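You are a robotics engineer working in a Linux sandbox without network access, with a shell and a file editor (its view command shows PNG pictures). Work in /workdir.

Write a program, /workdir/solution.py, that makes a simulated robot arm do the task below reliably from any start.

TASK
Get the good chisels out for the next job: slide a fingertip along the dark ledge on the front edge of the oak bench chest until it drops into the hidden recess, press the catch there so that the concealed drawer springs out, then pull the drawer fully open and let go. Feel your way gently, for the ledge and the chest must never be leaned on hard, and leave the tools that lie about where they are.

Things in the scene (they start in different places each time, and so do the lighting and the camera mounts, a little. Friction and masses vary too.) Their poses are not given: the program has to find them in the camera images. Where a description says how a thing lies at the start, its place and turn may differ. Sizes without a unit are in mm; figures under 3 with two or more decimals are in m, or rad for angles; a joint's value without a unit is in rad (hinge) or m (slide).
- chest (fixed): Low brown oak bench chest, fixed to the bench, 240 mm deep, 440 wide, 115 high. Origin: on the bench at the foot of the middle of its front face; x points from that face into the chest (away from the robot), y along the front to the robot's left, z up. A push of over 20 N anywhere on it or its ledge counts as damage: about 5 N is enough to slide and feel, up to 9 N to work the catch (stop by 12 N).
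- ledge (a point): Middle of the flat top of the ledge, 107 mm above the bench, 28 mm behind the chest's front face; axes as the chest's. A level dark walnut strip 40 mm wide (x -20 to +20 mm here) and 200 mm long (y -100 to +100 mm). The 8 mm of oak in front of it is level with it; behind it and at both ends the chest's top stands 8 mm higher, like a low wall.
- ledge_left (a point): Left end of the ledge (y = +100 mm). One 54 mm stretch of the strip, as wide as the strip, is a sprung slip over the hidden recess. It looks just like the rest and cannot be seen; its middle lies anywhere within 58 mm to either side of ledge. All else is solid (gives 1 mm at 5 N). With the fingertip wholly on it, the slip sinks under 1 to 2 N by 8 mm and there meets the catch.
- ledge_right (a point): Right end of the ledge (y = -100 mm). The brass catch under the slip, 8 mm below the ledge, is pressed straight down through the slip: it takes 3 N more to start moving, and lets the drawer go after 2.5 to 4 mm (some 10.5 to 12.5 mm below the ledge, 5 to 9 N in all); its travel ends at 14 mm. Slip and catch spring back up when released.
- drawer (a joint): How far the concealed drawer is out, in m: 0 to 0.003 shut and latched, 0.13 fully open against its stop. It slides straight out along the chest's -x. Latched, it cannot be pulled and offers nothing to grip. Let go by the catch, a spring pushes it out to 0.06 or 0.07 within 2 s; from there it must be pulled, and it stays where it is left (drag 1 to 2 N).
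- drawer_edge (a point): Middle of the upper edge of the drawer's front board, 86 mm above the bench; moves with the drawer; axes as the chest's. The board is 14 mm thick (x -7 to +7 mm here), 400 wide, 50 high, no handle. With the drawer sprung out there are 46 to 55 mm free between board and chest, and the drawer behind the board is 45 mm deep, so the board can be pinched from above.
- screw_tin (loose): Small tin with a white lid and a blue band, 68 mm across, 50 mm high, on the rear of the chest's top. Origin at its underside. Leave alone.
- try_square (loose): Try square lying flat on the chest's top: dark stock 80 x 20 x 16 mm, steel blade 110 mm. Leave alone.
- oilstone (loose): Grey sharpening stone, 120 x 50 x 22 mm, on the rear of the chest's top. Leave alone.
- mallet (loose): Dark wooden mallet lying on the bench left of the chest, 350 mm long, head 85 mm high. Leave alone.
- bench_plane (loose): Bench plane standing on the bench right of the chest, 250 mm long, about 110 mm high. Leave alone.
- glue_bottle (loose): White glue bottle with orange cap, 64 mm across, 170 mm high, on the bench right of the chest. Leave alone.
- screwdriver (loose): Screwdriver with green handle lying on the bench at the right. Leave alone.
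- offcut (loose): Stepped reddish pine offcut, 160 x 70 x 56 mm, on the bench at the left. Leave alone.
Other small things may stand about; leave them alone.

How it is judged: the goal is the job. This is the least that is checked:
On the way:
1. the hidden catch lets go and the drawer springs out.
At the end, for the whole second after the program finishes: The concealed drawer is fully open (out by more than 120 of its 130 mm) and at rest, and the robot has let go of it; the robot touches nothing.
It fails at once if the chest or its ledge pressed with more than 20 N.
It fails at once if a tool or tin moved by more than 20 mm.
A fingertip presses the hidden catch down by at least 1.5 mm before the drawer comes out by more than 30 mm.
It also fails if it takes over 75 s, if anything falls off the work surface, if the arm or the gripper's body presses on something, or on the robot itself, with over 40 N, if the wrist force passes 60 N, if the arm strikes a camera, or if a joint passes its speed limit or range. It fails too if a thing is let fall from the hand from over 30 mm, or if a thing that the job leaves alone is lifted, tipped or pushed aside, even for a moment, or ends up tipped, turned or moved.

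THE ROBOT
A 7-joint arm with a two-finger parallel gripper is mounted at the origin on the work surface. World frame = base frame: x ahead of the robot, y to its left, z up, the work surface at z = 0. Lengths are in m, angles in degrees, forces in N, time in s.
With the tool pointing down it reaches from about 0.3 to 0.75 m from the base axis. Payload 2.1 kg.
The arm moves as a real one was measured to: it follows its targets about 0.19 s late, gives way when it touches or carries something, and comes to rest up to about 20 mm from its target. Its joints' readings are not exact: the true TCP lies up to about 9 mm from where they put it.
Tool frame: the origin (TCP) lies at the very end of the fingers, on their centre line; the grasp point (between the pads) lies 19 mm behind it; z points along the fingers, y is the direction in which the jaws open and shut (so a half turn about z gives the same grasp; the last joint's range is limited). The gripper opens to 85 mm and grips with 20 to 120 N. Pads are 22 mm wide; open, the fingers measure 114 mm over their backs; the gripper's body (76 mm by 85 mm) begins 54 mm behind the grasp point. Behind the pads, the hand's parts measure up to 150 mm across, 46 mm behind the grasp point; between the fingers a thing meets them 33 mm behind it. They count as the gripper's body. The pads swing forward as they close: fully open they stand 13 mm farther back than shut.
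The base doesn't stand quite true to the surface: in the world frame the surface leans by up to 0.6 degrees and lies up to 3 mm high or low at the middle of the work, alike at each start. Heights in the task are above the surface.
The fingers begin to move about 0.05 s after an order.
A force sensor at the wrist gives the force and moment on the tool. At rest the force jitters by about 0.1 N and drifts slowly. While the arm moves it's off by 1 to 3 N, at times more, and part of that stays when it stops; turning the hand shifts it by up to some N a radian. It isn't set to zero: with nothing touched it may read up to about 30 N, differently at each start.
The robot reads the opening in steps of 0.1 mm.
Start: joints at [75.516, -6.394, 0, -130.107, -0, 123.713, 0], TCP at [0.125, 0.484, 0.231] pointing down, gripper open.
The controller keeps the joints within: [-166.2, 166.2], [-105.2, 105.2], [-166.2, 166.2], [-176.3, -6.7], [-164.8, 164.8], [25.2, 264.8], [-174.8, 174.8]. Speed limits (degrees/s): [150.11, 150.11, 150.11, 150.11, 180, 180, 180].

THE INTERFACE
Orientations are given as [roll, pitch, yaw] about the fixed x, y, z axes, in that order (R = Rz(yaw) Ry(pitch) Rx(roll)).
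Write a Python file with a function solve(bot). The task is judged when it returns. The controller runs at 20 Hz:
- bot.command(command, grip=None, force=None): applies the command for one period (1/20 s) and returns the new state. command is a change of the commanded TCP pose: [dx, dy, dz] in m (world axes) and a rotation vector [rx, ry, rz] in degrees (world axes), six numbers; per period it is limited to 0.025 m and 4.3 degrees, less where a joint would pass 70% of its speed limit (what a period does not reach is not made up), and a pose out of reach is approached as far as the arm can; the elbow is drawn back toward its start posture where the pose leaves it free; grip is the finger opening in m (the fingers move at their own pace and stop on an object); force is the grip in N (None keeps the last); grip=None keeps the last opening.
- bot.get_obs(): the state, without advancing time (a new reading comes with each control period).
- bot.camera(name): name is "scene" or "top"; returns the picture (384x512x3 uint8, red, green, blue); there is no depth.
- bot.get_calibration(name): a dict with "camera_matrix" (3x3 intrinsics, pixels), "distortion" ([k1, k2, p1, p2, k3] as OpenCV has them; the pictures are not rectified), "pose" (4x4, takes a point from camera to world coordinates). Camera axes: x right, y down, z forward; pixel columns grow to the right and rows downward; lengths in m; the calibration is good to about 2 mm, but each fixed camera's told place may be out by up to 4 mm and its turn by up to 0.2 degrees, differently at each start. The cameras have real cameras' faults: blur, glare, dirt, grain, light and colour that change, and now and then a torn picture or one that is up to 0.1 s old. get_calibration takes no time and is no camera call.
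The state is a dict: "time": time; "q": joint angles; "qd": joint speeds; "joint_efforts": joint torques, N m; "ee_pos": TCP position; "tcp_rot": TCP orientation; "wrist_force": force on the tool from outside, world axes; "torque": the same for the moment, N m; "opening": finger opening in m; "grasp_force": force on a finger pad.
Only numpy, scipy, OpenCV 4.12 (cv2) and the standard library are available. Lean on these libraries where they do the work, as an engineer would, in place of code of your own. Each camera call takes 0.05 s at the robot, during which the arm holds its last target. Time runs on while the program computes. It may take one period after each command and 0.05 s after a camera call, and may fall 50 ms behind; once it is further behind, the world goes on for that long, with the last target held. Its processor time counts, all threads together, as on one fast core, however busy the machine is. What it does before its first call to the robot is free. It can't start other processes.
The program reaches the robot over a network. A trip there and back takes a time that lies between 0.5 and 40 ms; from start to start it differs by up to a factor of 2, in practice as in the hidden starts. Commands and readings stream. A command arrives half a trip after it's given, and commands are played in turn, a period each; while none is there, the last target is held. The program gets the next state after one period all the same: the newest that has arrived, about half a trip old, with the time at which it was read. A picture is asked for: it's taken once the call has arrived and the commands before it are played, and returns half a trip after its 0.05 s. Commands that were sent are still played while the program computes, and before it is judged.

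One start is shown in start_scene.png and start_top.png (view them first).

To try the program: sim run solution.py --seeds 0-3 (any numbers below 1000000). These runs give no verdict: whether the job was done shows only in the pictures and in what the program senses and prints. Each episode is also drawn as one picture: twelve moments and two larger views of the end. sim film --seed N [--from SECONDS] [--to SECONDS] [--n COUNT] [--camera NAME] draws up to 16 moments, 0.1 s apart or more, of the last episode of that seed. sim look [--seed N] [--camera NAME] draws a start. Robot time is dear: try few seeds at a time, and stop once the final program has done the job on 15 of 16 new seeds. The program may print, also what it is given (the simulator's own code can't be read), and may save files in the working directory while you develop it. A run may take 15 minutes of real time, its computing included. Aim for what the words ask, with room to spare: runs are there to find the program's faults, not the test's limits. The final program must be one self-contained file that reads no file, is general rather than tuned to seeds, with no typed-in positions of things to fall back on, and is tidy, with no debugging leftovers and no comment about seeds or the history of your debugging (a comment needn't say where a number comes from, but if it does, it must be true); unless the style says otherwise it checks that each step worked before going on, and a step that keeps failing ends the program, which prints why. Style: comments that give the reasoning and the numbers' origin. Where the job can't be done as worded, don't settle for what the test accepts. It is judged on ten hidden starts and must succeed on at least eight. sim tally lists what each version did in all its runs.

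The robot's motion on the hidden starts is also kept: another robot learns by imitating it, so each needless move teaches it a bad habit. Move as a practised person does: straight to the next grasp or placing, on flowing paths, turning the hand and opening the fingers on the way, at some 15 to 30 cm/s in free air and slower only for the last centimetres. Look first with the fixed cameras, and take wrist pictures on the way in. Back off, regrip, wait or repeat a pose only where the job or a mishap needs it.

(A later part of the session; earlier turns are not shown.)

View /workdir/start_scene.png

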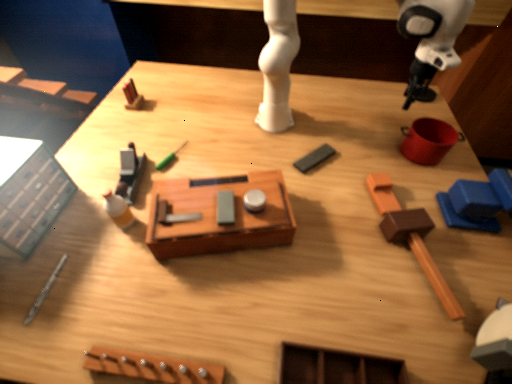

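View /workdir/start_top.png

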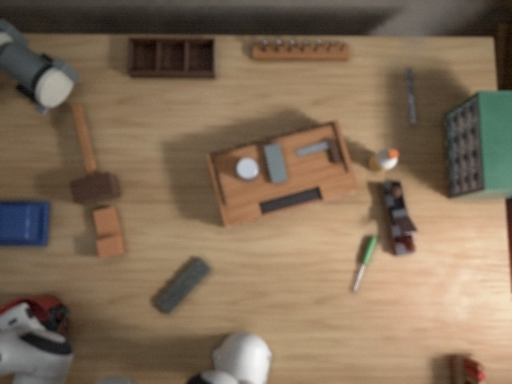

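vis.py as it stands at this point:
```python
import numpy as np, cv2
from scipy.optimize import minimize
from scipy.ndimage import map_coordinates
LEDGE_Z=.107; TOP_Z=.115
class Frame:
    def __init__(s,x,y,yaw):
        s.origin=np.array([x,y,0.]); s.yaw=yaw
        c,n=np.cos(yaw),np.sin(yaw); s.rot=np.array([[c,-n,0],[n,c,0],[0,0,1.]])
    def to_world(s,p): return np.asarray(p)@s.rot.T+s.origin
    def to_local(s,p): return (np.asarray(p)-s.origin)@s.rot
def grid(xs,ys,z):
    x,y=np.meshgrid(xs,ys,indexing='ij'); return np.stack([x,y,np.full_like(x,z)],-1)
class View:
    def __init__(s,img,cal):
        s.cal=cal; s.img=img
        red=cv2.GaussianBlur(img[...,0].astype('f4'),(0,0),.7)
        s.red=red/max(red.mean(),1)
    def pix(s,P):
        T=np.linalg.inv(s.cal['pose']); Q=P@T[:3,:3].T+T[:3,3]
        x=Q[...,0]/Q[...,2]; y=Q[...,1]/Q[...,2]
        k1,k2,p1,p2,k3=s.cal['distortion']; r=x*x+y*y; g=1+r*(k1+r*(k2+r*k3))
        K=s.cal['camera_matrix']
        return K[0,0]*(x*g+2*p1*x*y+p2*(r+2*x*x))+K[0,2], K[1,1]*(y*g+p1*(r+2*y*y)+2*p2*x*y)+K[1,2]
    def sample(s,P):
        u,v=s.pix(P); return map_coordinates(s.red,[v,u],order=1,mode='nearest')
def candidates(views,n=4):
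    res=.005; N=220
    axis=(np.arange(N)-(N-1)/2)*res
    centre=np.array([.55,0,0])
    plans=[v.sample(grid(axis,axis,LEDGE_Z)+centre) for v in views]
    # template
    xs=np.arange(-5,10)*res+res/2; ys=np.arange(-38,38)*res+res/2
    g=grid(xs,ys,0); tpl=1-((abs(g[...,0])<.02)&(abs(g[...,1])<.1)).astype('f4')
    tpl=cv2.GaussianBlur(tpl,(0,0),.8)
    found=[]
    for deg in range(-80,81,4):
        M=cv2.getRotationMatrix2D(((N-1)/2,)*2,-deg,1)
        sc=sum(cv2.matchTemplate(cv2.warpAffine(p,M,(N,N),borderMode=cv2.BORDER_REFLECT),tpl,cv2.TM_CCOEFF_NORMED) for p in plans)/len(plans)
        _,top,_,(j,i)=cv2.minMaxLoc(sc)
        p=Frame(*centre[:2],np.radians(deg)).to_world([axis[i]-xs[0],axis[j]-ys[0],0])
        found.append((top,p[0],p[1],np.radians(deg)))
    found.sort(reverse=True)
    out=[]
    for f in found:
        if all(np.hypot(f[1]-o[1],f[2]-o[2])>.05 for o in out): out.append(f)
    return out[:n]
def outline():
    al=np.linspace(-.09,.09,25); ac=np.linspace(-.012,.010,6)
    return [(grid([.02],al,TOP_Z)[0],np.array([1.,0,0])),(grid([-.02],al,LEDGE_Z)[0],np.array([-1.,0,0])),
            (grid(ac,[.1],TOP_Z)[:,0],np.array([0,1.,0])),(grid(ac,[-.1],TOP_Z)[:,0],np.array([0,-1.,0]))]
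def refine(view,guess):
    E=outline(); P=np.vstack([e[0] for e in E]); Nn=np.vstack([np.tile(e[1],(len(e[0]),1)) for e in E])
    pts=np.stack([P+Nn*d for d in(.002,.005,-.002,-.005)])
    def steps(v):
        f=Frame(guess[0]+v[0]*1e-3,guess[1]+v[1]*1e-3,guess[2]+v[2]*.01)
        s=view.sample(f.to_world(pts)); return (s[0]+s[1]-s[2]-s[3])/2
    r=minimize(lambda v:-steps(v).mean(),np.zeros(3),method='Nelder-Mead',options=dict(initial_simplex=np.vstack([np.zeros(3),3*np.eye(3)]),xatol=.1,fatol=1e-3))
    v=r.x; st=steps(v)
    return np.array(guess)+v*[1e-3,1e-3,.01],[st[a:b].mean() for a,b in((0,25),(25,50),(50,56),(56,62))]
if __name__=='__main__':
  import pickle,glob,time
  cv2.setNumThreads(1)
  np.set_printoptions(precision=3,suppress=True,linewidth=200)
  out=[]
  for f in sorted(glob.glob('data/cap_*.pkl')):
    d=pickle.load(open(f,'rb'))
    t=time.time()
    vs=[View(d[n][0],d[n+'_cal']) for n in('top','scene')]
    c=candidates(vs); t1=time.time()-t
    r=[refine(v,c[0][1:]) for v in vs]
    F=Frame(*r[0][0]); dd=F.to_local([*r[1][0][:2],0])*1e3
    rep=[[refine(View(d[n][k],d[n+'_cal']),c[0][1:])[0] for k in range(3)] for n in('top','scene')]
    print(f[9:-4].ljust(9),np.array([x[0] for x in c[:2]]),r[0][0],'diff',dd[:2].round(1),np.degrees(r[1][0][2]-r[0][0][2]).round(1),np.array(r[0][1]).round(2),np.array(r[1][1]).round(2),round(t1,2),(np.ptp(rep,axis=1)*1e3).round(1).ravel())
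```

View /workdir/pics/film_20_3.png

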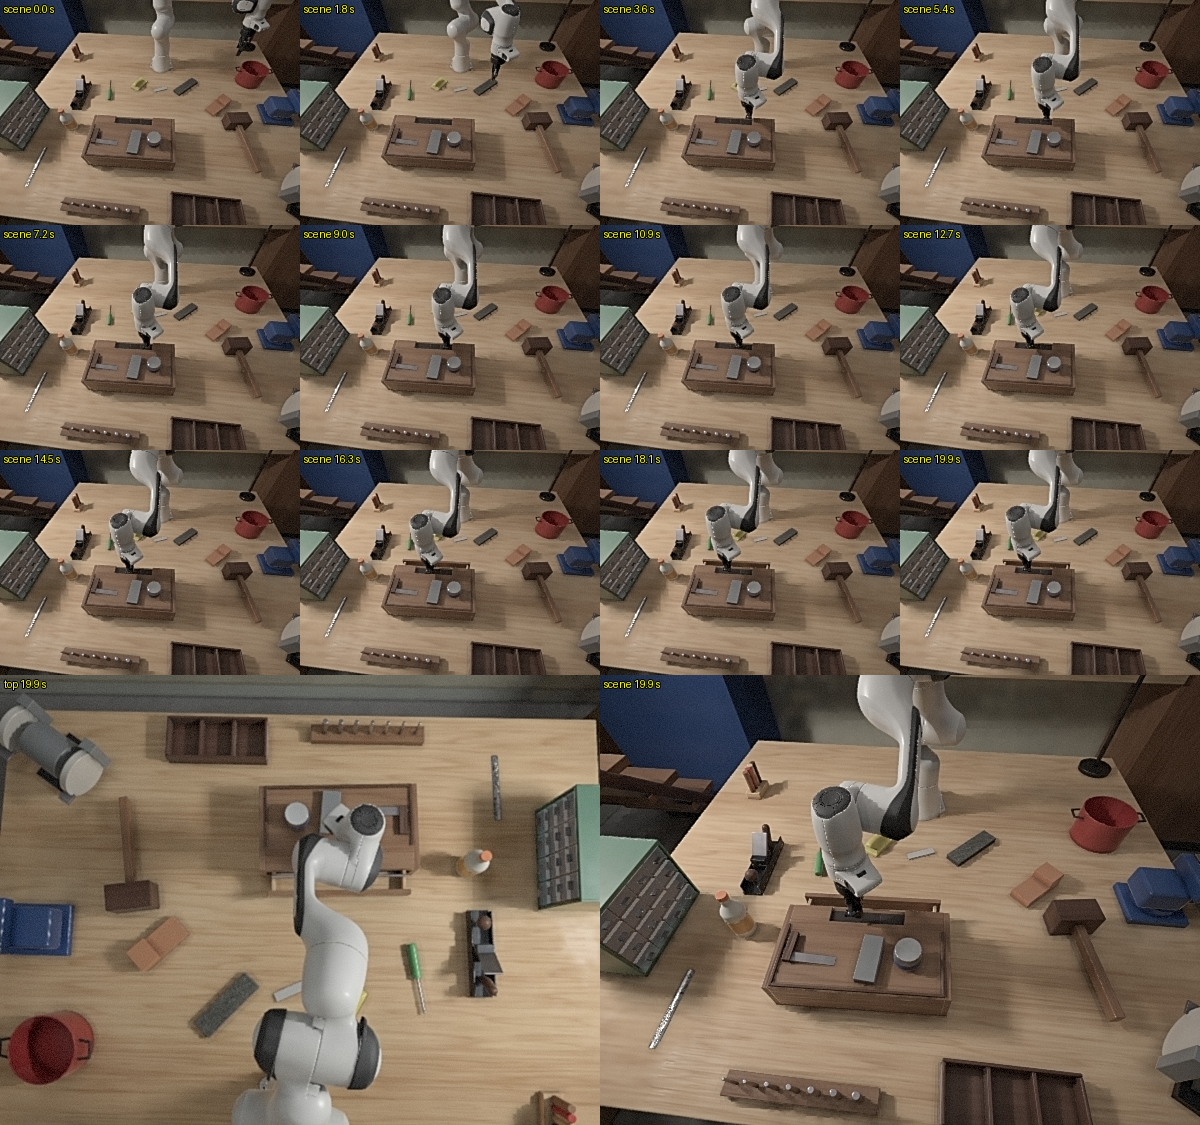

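```bash
cd /workdir; cat > dr.py <<'E'
import pickle,cv2,numpy as np
from vis import *
d=pickle.load(open('data/exp_35657077.pkl','rb')); F=Frame(*d['F'])
rows=[]
for k in (1,2):
  row=[]
  for im,cal in zip(d['pics'][k],d['cals']):
    v=View(im,cal); u,w=v.pix(F.to_world(grid(np.arange(.05,-.2,-.0008),np.arange(.26,-.26,-.0008),.086)))
    p=cv2.remap(im,u.astype('f4'),w.astype('f4'),cv2.INTER_CUBIC)[...,::-1].copy()
    for x in(-.028,-.093,-.158): cv2.line(p,(0,int((.05-x)/.0008)),(60,int((.05-x)/.0008)),(0,255,0))
    row.append(p)
  rows.append(np.hstack(row))
cv2.imwrite('pics/dr.png',np.vstack(rows))
E
python3 dr.py; sim film --seed 3 --from 14.3 --to 15.8 --n 16 --camera scene
```

View /workdir/pics/dr.png

```text
picture: /workdir/pics/part_0_3.png
```

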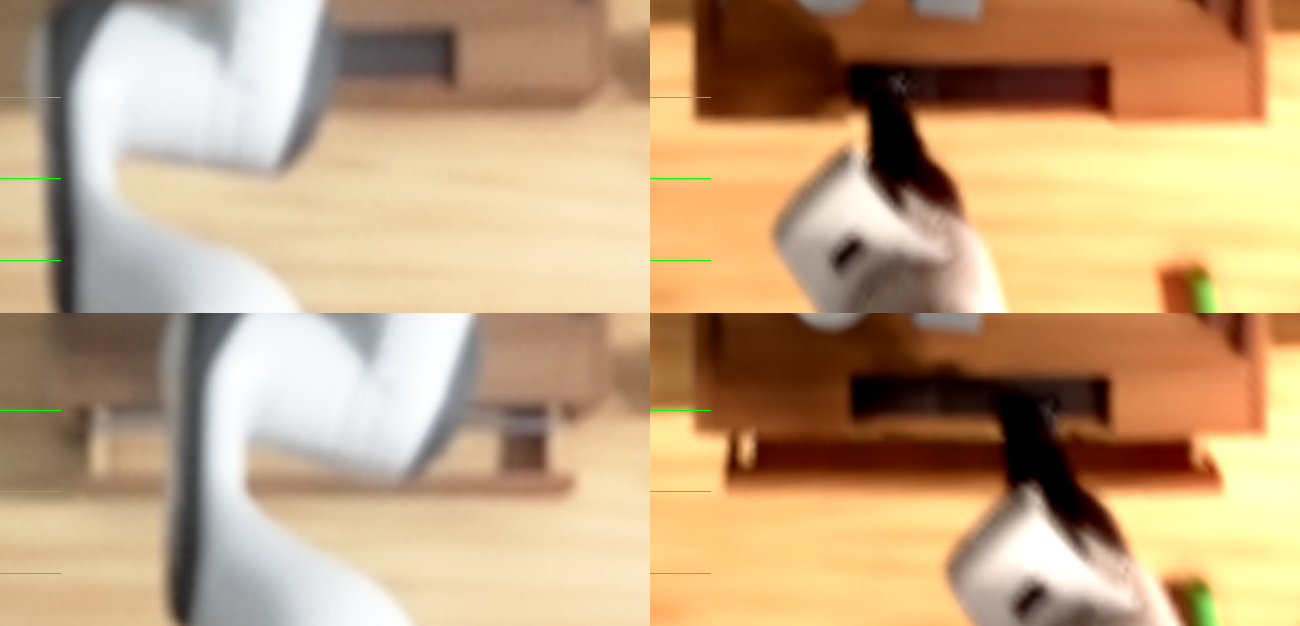

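View /workdir/pics/part_0_3.png

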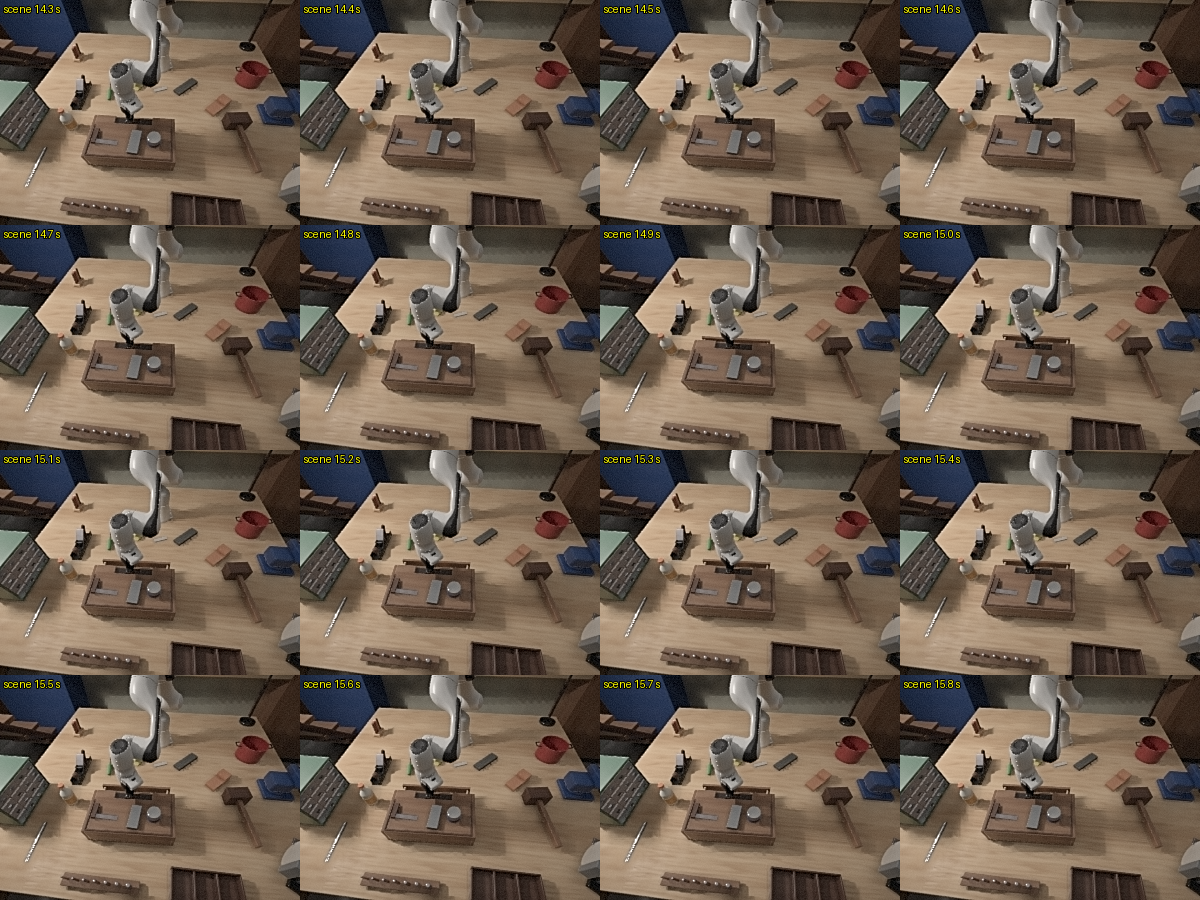

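```bash
cd /workdir; cat > solution.py <<'E'
"""Open the concealed drawer of the oak bench chest.

1. Find the dark ledge with the two fixed cameras.
2. Set the shut fingertips down at its left end and slide right until they drop.
3. Press the catch until the scene camera shows the drawer sprung out.
4. Pinch the drawer's front board from above, pull it to its stop and let go.

The jaws point along the chest's x throughout: the fingertips then lie with their
thin side across the ledge, and the hand need not turn again for the board.
Positions are in the ledge frame (origin on the bench under the middle of the ledge,
axes as the chest's); units are m, N and s.
"""
from collections import deque

import cv2
import numpy as np
from scipy.ndimage import map_coordinates
from scipy.optimize import minimize

# The chest, from the task's description.
LEDGE_Z, TOP_Z, BOARD_Z = 0.107, 0.115, 0.086
LEDGE_HALF_X, LEDGE_HALF_Y = 0.020, 0.100
FRONT_X = -0.028                  # the chest's front face
BOARD_THICKNESS = 0.014
BOARD_SHUT_X = FRONT_X + BOARD_THICKNESS / 2
SPRUNG, FULLY_OPEN = 0.065, 0.130  # the spring leaves the drawer 60 to 70 mm out

# The arm.
DT = 0.05
LAG_STEPS = 4                     # it follows its target 0.19 s late
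STIFFNESS = 450.0                 # N/m at the fingertip, measured against the ledge
CRUISE = 0.28                     # speed in free air
FEEL_SPEED = 0.024                # meeting the ledge at this speed costs about 4 N
ABORT_FORCE = 16.0                # 20 N is damage, and the arm is slow to react
GRIP_FORCE = 30.0                 # ample for a drawer that drags with 2 N

# Feeling along the ledge.
END_Y = 0.075                     # leaves the 22 mm pad 14 mm from the ledge's end wall
SLIDE_SPEED = 0.032
SLIDE_FORCE = 3.5                 # sinks the slip (2 N at most) but not yet the catch
CATCH_FORCE = 9.5                 # the catch takes up to 9 N
CATCH_FORCE_MAX = 11.0            # "stop by 12 N"

# Pinching the board.
JAW_GAP = 0.044                   # 15 mm to spare beside the board and before the chest
PINCH_Z = BOARD_Z - 0.022         # pads well on the board, tips 23 mm above the drawer's floor
CLEAR_Z = TOP_Z + 0.014           # above the chest's top even with the TCP 9 mm out


class Failure(Exception):
    """A step could not be done; the message says why."""


class Frame:
    """A frame on the bench, turned about the vertical."""

    def __init__(self, x, y, yaw):
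        c, s = np.cos(yaw), np.sin(yaw)
        self.origin, self.yaw = np.array([x, y, 0.0]), yaw
        self.rot = np.array([[c, -s, 0.0], [s, c, 0.0], [0.0, 0.0, 1.0]])

    def to_world(self, points):
        return np.asarray(points) @ self.rot.T + self.origin

    def to_local(self, points):
        return (np.asarray(points) - self.origin) @ self.rot


# ---------------------------------------------------------------- seeing

def grid(xs, ys, z):
    x, y = np.meshgrid(xs, ys, indexing="ij")
    return np.stack([x, y, np.full_like(x, z)], axis=-1)


class View:
    """One picture, whose brightness can be read at points of the world."""

    def __init__(self, bot, name):
        self.cal = bot.get_calibration(name)
        picture = cv2.GaussianBlur(bot.camera(name).astype(np.float32), (0, 0), 0.7)
        self.channels = picture / np.maximum(cv2.mean(picture)[:3], 1.0).astype(np.float32)
        self.to_camera = np.linalg.inv(self.cal["pose"])

    def sample(self, points, channel):
        # OpenCV's lens model, written out because cv2.projectPoints also builds
        # a Jacobian, which is slow for whole plan views.
        p = points @ self.to_camera[:3, :3].T + self.to_camera[:3, 3]
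        x, y = p[..., 0] / p[..., 2], p[..., 1] / p[..., 2]
        k1, k2, p1, p2, k3 = self.cal["distortion"]
        r2 = x * x + y * y
        radial = 1 + r2 * (k1 + r2 * (k2 + r2 * k3))
        k = self.cal["camera_matrix"]
        u = k[0][0] * (x * radial + 2 * p1 * x * y + p2 * (r2 + 2 * x * x)) + k[0][2]
        v = k[1][1] * (y * radial + p1 * (r2 + 2 * y * y) + 2 * p2 * x * y) + k[1][2]
        return map_coordinates(self.channels[..., channel], [v, u], order=1, mode="nearest")


RED, GREEN = 0, 1                 # red parts oak from walnut best, green oak from the bench


def ledge_candidates(views, count=5):
    """Rough (x, y, yaw) of the likeliest dark strips set in a band of oak.

    The pictures are warped onto the ledge's plane, where only things at its height
    coincide. Normalised correlation makes the match indifferent to the lighting.
    """
    cell, size = 0.005, 220
    centre = (0.55, 0.0)          # middle of a 1.1 m square that covers the reach ahead
    axis = (np.arange(size) - (size - 1) / 2) * cell
    plans = [view.sample(Frame(*centre, 0).to_world(grid(axis, axis, LEDGE_Z)), RED)
             for view in views]
    xs, ys = (np.arange(-5, 10) + 0.5) * cell, (np.arange(-38, 38) + 0.5) * cell
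    strip = np.outer(abs(xs) < LEDGE_HALF_X, abs(ys) < LEDGE_HALF_Y)
    template = cv2.GaussianBlur((~strip).astype(np.float32), (0, 0), 0.8)

    matches = []
    for degrees in range(-80, 81, 4):     # the chest's front faces the robot
        turn = cv2.getRotationMatrix2D(((size - 1) / 2,) * 2, -degrees, 1)
        score = sum(cv2.matchTemplate(
            cv2.warpAffine(plan, turn, (size, size), borderMode=cv2.BORDER_REFLECT),
            template, cv2.TM_CCOEFF_NORMED) for plan in plans)
        yaw = np.radians(degrees)
        for _ in range(2):                # glare may put the true ledge second
            _, best, _, (col, row) = cv2.minMaxLoc(score)
            x, y, _ = Frame(*centre, yaw).to_world([axis[row] - xs[0], axis[col] - ys[0], 0])
            matches.append((best, x, y, yaw))
            cv2.circle(score, (col, row), 12, -2.0, -1)

    distinct = []
    for _, x, y, yaw in sorted(matches, reverse=True):
        if all(np.hypot(x - other[0], y - other[1]) > 0.05 for other in distinct):
            distinct.append(np.array([x, y, yaw]))
    return distinct[:count]


def fit_ledge(view, guess):
    """Fit the strip's outline to one picture: (x, y, yaw), contrast of the weakest side."""
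    along, across = np.linspace(-0.09, 0.09, 25), np.linspace(-0.012, 0.010, 6)
    # At the back and the ends, the outline that is seen is the rim of the low wall.
    sides = [(grid([LEDGE_HALF_X], along, TOP_Z)[0], (1, 0, 0)),
             (grid([-LEDGE_HALF_X], along, LEDGE_Z)[0], (-1, 0, 0)),
             (grid(across, [LEDGE_HALF_Y], TOP_Z)[:, 0], (0, 1, 0)),
             (grid(across, [-LEDGE_HALF_Y], TOP_Z)[:, 0], (0, -1, 0))]
    probes = np.array([np.vstack([points + np.multiply(normal, out) for points, normal in sides])
                       for out in (0.005, 0.002, -0.002, -0.005)])
    unit = np.array([0.001, 0.001, 0.01])     # each moves the strip's ends by 1 mm

    def contrast(shift):
        values = view.sample(Frame(*(guess + shift * unit)).to_world(probes), RED)
        return values[:2].mean(axis=0) - values[2:].mean(axis=0)

    shift = minimize(lambda s: -contrast(s).mean(), np.zeros(3), method="Nelder-Mead",
                     options={"initial_simplex": np.vstack([np.zeros(3), 3 * np.eye(3)]),
                              "xatol": 0.2, "fatol": 1e-3, "maxfev": 120}).x
    by_side = np.split(contrast(shift), np.cumsum([len(p) for p, _ in sides])[:-1])
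    return guess + shift * unit, min(side.mean() for side in by_side)


def find_ledge(bot):
    """The ledge's frame, and the scene view that shows the drawer still shut."""
    for _ in range(4):
        views = [View(bot, "top"), View(bot, "scene")]
        found = []
        for guess in ledge_candidates(views):
            poses, contrasts = zip(*(fit_ledge(view, guess) for view in views))
            # The cameras' told poses are each good to about 8 mm on the chest.
            gap = abs(poses[0] - poses[1])
            agree = np.hypot(*gap[:2]) < 0.016 and gap[2] < np.radians(3)
            if agree and min(contrasts) > 0.02:
                found.append((sum(contrasts), np.mean(poses, axis=0)))
        if found:
            contrast, pose = max(found, key=lambda f: f[0])
            if contrast > 0.25:
                return Frame(*pose), views[1]
    raise Failure("the cameras show no ledge that they agree on")


class DrawerGauge:
    """Reads from the scene camera how far the drawer is out."""

    TRAVELS = np.arange(0.044, 0.145, 0.002)  # nearer in, the chest hides the board

    def __init__(self, bot, frame, shut_view):
        self.bot = bot
        ys = np.linspace(-0.19, 0.19, 39)
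        self.probes = frame.to_world(
            [grid(FRONT_X - self.TRAVELS - out, ys, BOARD_Z)
             for out in (0.006, 0.003, -0.003, -0.006)])
        self.shut = np.maximum(self._edges(shut_view), 0)

    def _edges(self, view):
        """Relative step in brightness, from board to bench, at each travel and y."""
        values = view.sample(self.probes, GREEN)
        bench, board = values[:2].mean(axis=0), values[2:].mean(axis=0)
        return (bench - board) / (bench.mean() + 0.02)

    def read(self):
        """The travel, or 0 if the board is not in sight."""
        # Edges that were there from the start do not count, and the median along
        # the board passes over the stretch that the hand hides.
        edges = np.median(self._edges(View(self.bot, "scene")) - self.shut, axis=1)
        return self.TRAVELS[edges.argmax()] if edges.max() > 0.10 else 0.0


# ---------------------------------------------------------------- moving

class Arm:
    """The arm, seen from the ledge frame.

    In free air `track` closes a loop round its sag and joint friction; in contact
    `nudge` shifts its target, and the arm's own give turns that into force.
    """

    def __init__(self, bot, frame):
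        self.bot, self.frame = bot, frame
        self.obs = bot.get_obs()
        self.target = self.pos
        self.zero = np.array(self.obs["wrist_force"])
        self.readings = deque(maxlen=5)
        self.wanted = deque(maxlen=LAG_STEPS)
        self.trim, self.spring = np.zeros(3), np.zeros(3)
        self.guarded = False

    @property
    def pos(self):
        return self.frame.to_local(self.obs["ee_pos"])

    @property
    def force(self):
        return (self.obs["wrist_force"] - self.zero) @ self.frame.rot

    def tare(self):
        """Zero the force on the last readings; only while nothing is touched."""
        self.zero = np.mean(self.readings, axis=0)
        self.guarded = True

    def _send(self, shift, turn=0.0, grip=None):
        shift = shift * min(1.0, 0.022 / max(np.linalg.norm(shift), 1e-9))  # limit: 25 mm
        self.target = self.target + shift
        self.obs = self.bot.command([*(self.frame.rot @ shift), 0.0, 0.0, turn],
                                    grip=grip, force=GRIP_FORCE)
        self.readings.append(self.obs["wrist_force"])
        if self.guarded and np.linalg.norm(self.force) > ABORT_FORCE:
            self.guarded = False
            raise Failure("the hand met over %.0f N" % ABORT_FORCE)

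    def nudge(self, shift, grip=None):
        self.wanted.clear()
        self._send(np.asarray(shift, float), grip=grip)

    def track(self, point, turn=0.0, grip=None):
        if not self.wanted:
            # Coming out of contact, the part of the target's lead that only made
            # force is let out quickly; the rest is kept as the trim.
            self.wanted.extend([self.pos] * LAG_STEPS)
            self.spring = -self.force / STIFFNESS if self.guarded else np.zeros(3)
            self.trim = self.target - self.pos - self.spring
        error = self.wanted[0] - self.pos
        self.wanted.append(np.array(point))
        self.spring = 0.6 * self.spring
        # The gains are low enough for the 0.19 s lag; friction needs up to 20 mm.
        self.trim = np.clip(self.trim + 0.11 * error, -0.03, 0.03)
        self._send(point + self.trim + self.spring + 0.3 * error - self.target, turn, grip)

    def give(self, gain=0.08):
        """A shift of the target that lets out this share of the contact force."""
        return gain * self.force / STIFFNESS


def curve(controls, speed=CRUISE, end_speed=0.0):
    """Points, one a period, along a Bezier curve: ease in, cruise, ease out."""
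    t = np.linspace(0, 1, 200)[:, None, None]
    points = np.array(controls, float)[None]
    while points.shape[1] > 1:
        points = (1 - t) * points[:, :-1] + t * points[:, 1:]
    points = points[:, 0]
    arc = np.r_[0, np.cumsum(np.linalg.norm(np.diff(points, axis=0), axis=1))]
    done, now, stations = 0.0, 0.0, []
    while done < arc[-1]:
        # Braking is gentler than starting, so that the trim has settled on arrival.
        braking = np.sqrt(end_speed ** 2 + 2 * 0.25 * (arc[-1] - done))
        now = min(speed, now + 0.6 * DT, max(braking - 0.25 * DT, end_speed, 0.01))
        done += now * DT
        stations.append(done)
    return np.stack([np.interp(stations, arc, column) for column in points.T], axis=1)


def up(height):
    return np.array([0.0, 0.0, height])


def hop(arm, goal, end_speed):
    """An arc up from where the fingertips are, over the chest's top, down to goal."""
    start = arm.pos
    apex = CLEAR_Z + 0.018
    return curve([start, [*start[:2], apex], [*start[:2], apex],
                  [*goal[:2], apex], [*goal[:2], apex], goal], 0.20, end_speed)


# ---------------------------------------------------------------- the job

def reach_ledge(arm):
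    """One sweep from the start to just above the ledge's left end, shutting the fingers."""
    start, goal = arm.pos, np.array([0.0, END_Y, CLEAR_Z])
    # Stay at the starting height, above everything on the bench, then come in from above.
    path = curve([start, start + (goal - start) * [0.4, 0.4, 0], goal + up(0.10), goal],
                 end_speed=FEEL_SPEED)
    turn = (np.degrees(arm.frame.yaw) + 90 - arm.obs["tcp_rot"][2] + 180) % 360 - 180
    # The turn ends early, since it shifts the force sensor's zero.
    shares = np.sin(np.pi * np.minimum(np.arange(1, len(path) + 1) / (0.75 * len(path)), 1)) ** 2
    for point, share in zip(path, shares / shares.sum()):
        arm.track(point, turn * share, grip=0.0)
    arm.tare()


def touch_down(arm):
    """Sink on from the end of a path until the fingertips rest on something."""
    point = arm.wanted[-1].copy()
    while arm.force[2] < 2.0:
        point[2] -= FEEL_SPEED * DT
        if point[2] < LEDGE_Z - 0.030:
            return False
        arm.track(point)
    return True


def slide(arm, lane, way):
    """Slide along x = lane, in the direction `way` of y, feeling for the recess.

    Returns the height that the fingertips have dropped from, or None at the ledge's end.
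    """
    trail = deque([arm.pos] * 16, maxlen=16)
    free_lead = arm.target[1] - arm.pos[1]
    for step in range(220):
        pos, force = arm.pos, arm.force
        level = max(p[2] for p in trail)
        sunk = level - pos[2]
        # Solid wood gives 1 mm at most, and holds the force while it does.
        dropped = sunk > 0.003 or (sunk > 0.0014 and force[2] < 0.6 * SLIDE_FORCE)
        # The pads' friction is about 1. More drag than that, and no headway, is a wall:
        # the far side of the recess, if the fingertips were set down in it.
        blocked = (-way * force[1] > 1.2 * max(force[2], SLIDE_FORCE) + 2.5
                   and way * (pos[1] - trail[-4][1]) < 0.001)
        if way * pos[1] > END_Y - 0.010 and not dropped:
            return None
        if dropped or blocked:
            # Take back the target's lead, or the fingertips run on and jam against the
            # far side. They are wholly on the slip over 32 mm: aim for the middle of that.
            rest = pos[1] + way * (0.006 if dropped else -0.026) + free_lead
            for left in (3, 2, 1) if dropped else range(14, 0, -1):
                arm.nudge([0, (rest - arm.target[1]) / left,
                           (arm.force[2] - SLIDE_FORCE) * 0.0003])
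            return level if dropped else pos[2] + 0.007
        trail.append(pos)
        # Friction holds the fingertips until the target leads by some 12 mm.
        advance = SLIDE_SPEED * DT + (0.002 if step < 5 else 0.0)
        rubbing = force[0] - np.clip(force[0], -2.0, 2.0)
        arm.nudge([0.06 * (lane - pos[0]) + 0.1 * rubbing / STIFFNESS, way * advance,
                   0.08 * (force[2] - SLIDE_FORCE) / STIFFNESS])
        if arm.force[2] < 0 and False:
            pass
    raise Failure("the fingertips make no headway along the ledge")


def press_catch(arm, gauge, level):
    """Press straight down; True once the drawer is seen to have sprung out."""
    for step in range(70):
        depth, push = level - arm.pos[2], arm.force[2]
        if depth > 0.020:         # the catch's travel ends at 14 mm: this is off the chest
            return False
        if step % 3 == 0 and (depth > 0.009 or push > 7.0) and gauge.read() > 0:
            return True
        wanted = CATCH_FORCE if step < 45 else CATCH_FORCE_MAX
        shift = arm.give()
        shift[2] = np.clip(0.10 * (push - wanted) / STIFFNESS, -0.0013, 0.0013)
        arm.nudge(shift)
    return False


def spring_drawer(arm, gauge):
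    """Feel along the ledge, and work the catch."""
    way, lanes = -1, [0.0]
    for lane in lanes:
        if lane != 0.0:
            for point in hop(arm, np.array([lane, -way * END_Y, CLEAR_Z]), FEEL_SPEED):
                arm.track(point)
        touched = touch_down(arm)
        if lane == 0.0:
            # Should this pass find nothing, the fingertips were off the strip's middle:
            # on the wall behind it if they landed high, else on the oak in front.
            side = -1 if arm.pos[2] > (LEDGE_Z + TOP_Z) / 2 + 0.003 else 1
            lanes += [side * 0.012, -side * 0.012]
        for _ in range(2 if touched else 0):  # one drop may be a step down from the wall
            level = slide(arm, lane, way)
            if level is None:
                break
            if press_catch(arm, gauge, level):
                return
            if level - arm.pos[2] > 0.020:
                break
            while arm.force[2] > SLIDE_FORCE + 1:
                arm.nudge(up(0.0015))
        way = -1 if arm.pos[1] > 0 else 1
    raise Failure("three passes along the ledge did not let the drawer go")


def pinch_board(arm, travel):
    """Arc over to the front board, opening the fingers on the way, and grip it."""
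    # Within the ledge's length the chest is lowest, which leaves the hand most room.
    goal = np.array([BOARD_SHUT_X - travel, np.clip(arm.pos[1], -0.05, 0.05), PINCH_Z])
    above = np.array([*goal[:2], BOARD_Z + 0.014])
    path = np.vstack([hop(arm, above, 0.05),
                      np.linspace(above, goal, 15)[1:], [goal] * 2])
    for point in path:
        clear = arm.pos[2] > TOP_Z
        arm.track(point, grip=JAW_GAP if clear else None)
        if point[2] < above[2] and arm.force[2] > 5.0:
            return False
    for _ in range(20):
        before = arm.obs["opening"]
        arm.nudge(arm.give(), grip=0.0)
        if before < JAW_GAP - 0.01 and before - arm.obs["opening"] < 0.0005:
            break
    return abs(arm.obs["opening"] - BOARD_THICKNESS) < 0.005


def pull_to_stop(arm):
    """Pull along the drawer's slide; True if it ends on the stop with the board in hand."""
    stop_x = BOARD_SHUT_X - FULLY_OPEN
    trail, speed = deque([arm.pos[0]] * 4, maxlen=4), 0.0
    for _ in range(120):
        x, pull = arm.pos[0], arm.force[0]
        if arm.obs["opening"] < BOARD_THICKNESS - 0.005 or x < stop_x - 0.025:
            return False
        # The drawer drags with 2 N at most, so 6 N at a standstill is the stop.
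        if pull > 6.0 and trail[0] - x < 0.001:
            return x < stop_x + 0.020
        trail.append(x)
        # Slow down for the last 15 mm, allowing for the way that the arm has yet to make up.
        to_go = x - stop_x - 0.015
        speed = min(speed + 0.5 * DT, np.clip(2.0 * to_go, FEEL_SPEED, 0.10))
        shift = arm.give()        # sideways and up, the drawer guides the hand
        shift[0] = -speed * DT if pull < 9.0 else 0.0
        arm.nudge(shift)
    return False


def let_go(arm):
    """Ease off, open the fingers and lift them clear of the board."""
    slack = arm.force / STIFFNESS
    for step in range(6):
        arm.nudge(slack / 4 * (step < 4), grip=JAW_GAP if step > 1 else None)
    start = arm.pos
    path = curve([start, [*start[:2], CLEAR_Z]], 0.20)
    for point in [*path, *[path[-1]] * LAG_STEPS]:
        arm.track(point)


def open_drawer(arm, gauge):
    travel = SPRUNG
    for _ in range(3):
        stopped = pinch_board(arm, travel) and pull_to_stop(arm)
        let_go(arm)
        seen = gauge.read()
        if stopped and not 0 < seen < 0.110:
            return
        travel = seen or travel
    raise Failure("three tries did not bring the drawer to its stop")


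def solve(bot):
    arm = None
    try:
        frame, shut_view = find_ledge(bot)
        gauge = DrawerGauge(bot, frame, shut_view)
        arm = Arm(bot, frame)
        reach_ledge(arm)
        spring_drawer(arm, gauge)
        open_drawer(arm, gauge)
        print("The drawer is open against its stop.")
    except Failure as reason:
        print("Stopped:", reason)
        if arm is not None:
            arm.guarded = False
            let_go(arm)
E
python3 - <<'E'
s=open('/workdir/solution.py').read()
s=s.replace("        if arm.force[2] < 0 and False:\n            pass\n","")
open('/workdir/solution.py','w').write(s)
E
cat > testvis.py <<'E'
import pickle,glob,time,numpy as np,cv2,solution as S
cv2.setNumThreads(1); np.set_printoptions(precision=3,suppress=True,linewidth=200)
class B:
    def __init__(s,d): s.d=d;s.k=0
    def get_calibration(s,n): return s.d[n+'_cal']
    def camera(s,n): s.k+=1; return s.d[n][(s.k//2)%len(s.d[n])]
if __name__=='__main__':
  for f in sorted(glob.glob('data/cap_*.pkl')):
    b=B(pickle.load(open(f,'rb'))); t=time.time(); F,v=S.find_ledge(b); t=time.time()-t
    vs=[S.View(b,'top'),S.View(b,'scene')]
    r=[]
    for g in S.ledge_candidates(vs):
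        (p,c),(q,e)=[S.fit_ledge(w,g) for w in vs]; r.append('(%.2f %.2f %2.0f)'%(c,e,np.hypot(*(p-q)[:2])*1e3))
    print(f[9:-4].ljust(9),F.origin[:2],'%.1f'%np.degrees(F.yaw),'%.2fs'%t,*r)
E
python3 testvis.py
```

```text
0         [ 0.676 -0.004] 20.8 0.26s (0.21 0.41  8) (0.06 0.01 34) (0.06 0.04 37) (0.01 0.03 37) (-0.00 0.03 30)
1         [ 0.604 -0.005] 11.5 0.19s (-0.00 0.06 24) (0.09 0.48 14) (-0.01 0.01 40) (0.04 0.02 12) (-0.04 -0.00  9)
33095547  [0.627 0.042] 8.9 0.26s (0.17 0.50  5) (-0.01 -0.04 29) (-0.01 0.01 44) (0.04 0.04 33) (0.01 0.04 10)
33427825  [ 0.599 -0.07 ] 6.2 0.26s (0.21 0.56  3) (0.02 0.05  2) (-0.00 0.03 36) (-0.04 0.07 22) (0.04 0.10  4)
33891569  [0.506 0.113] -10.1 0.22s (0.26 0.69  3) (0.01 0.15 18) (-0.01 0.07 16) (-0.00 0.04 70) (-0.05 0.00 29)
34063984  [0.505 0.096] -4.5 0.21s (0.17 0.54  3) (-0.00 -0.01 39) (-0.02 0.05  9) (0.00 -0.04 46) (0.00 0.02 13)
34169431  [0.595 0.068] 11.3 0.16s (0.25 0.53  9) (-0.01 -0.02 36) (0.01 0.02 67) (0.03 0.02 14) (0.02 0.00 37)
34256223  [0.513 0.17 ] -15.4 0.26s (0.20 0.48  2) (0.00 0.34 61) (-0.01 0.03  9) (-0.07 0.02 57) (-0.01 0.05 43)
34330998  [ 0.557 -0.093] -42.1 0.18s (0.25 0.48  8) (0.02 0.01 21) (0.00 0.00 52) (-0.02 0.02 19) (-0.01 0.02 26)
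34497424  [ 0.589 -0.14 ] 9.2 0.14s (0.32 0.33  6) (0.04 0.02 36) (0.00 0.19 13) (0.03 0.04 20) (-0.00 0.02 20)
35324870  [0.609 0.04 ] 10.9 0.21s (0.25 0.34  3) (0.01 0.01 15) (0.01 0.07 21) (0.01 0.04 31) (-0.03 -0.06 20)
35657077  [ 0.625 -0.116] 1.9 0.17s (0.19 0.39  5) (-0.01 0.01  6) (-0.03 0.01  6) (-0.02 0.05 43) (0.00 -0.02 37)
36405123  [ 0.562 -0.126] 14.6 0.17s (0.22 0.52  2) (0.02 0.05 26) (-0.03 -0.13 29) (-0.01 0.02 15) (0.02 0.05 44)
36460269  [ 0.599 -0.008] 17.4 0.17s (0.37 0.48  2) (-0.01 0.00 30) (-0.02 0.01 21) (-0.08 0.01 16) (0.02 -0.00  9)
36690947  [0.691 0.042] 13.4 0.14s (0.21 0.57  7) (-0.01 0.06 36) (0.06 0.16 11) (-0.03 0.02  6) (-0.00 -0.01 10)
36924248  [ 0.682 -0.118] -6.0 0.17s (0.23 0.66  4) (0.01 -0.01 20) (-0.03 0.01 24) (-0.02 0.04 43) (0.00 -0.00 27)
37061191  [0.552 0.031] -1.1 0.21s (0.22 0.38  2) (0.00 -0.04 30) (0.01 -0.08  1) (0.01 -0.01 26) (0.03 0.04 22)
37177327  [ 0.591 -0.039] 0.6 0.26s (0.17 0.47  8) (0.02 0.05 32) (-0.00 0.05 30) (0.04 0.01 53) (-0.01 -0.01 31)
```

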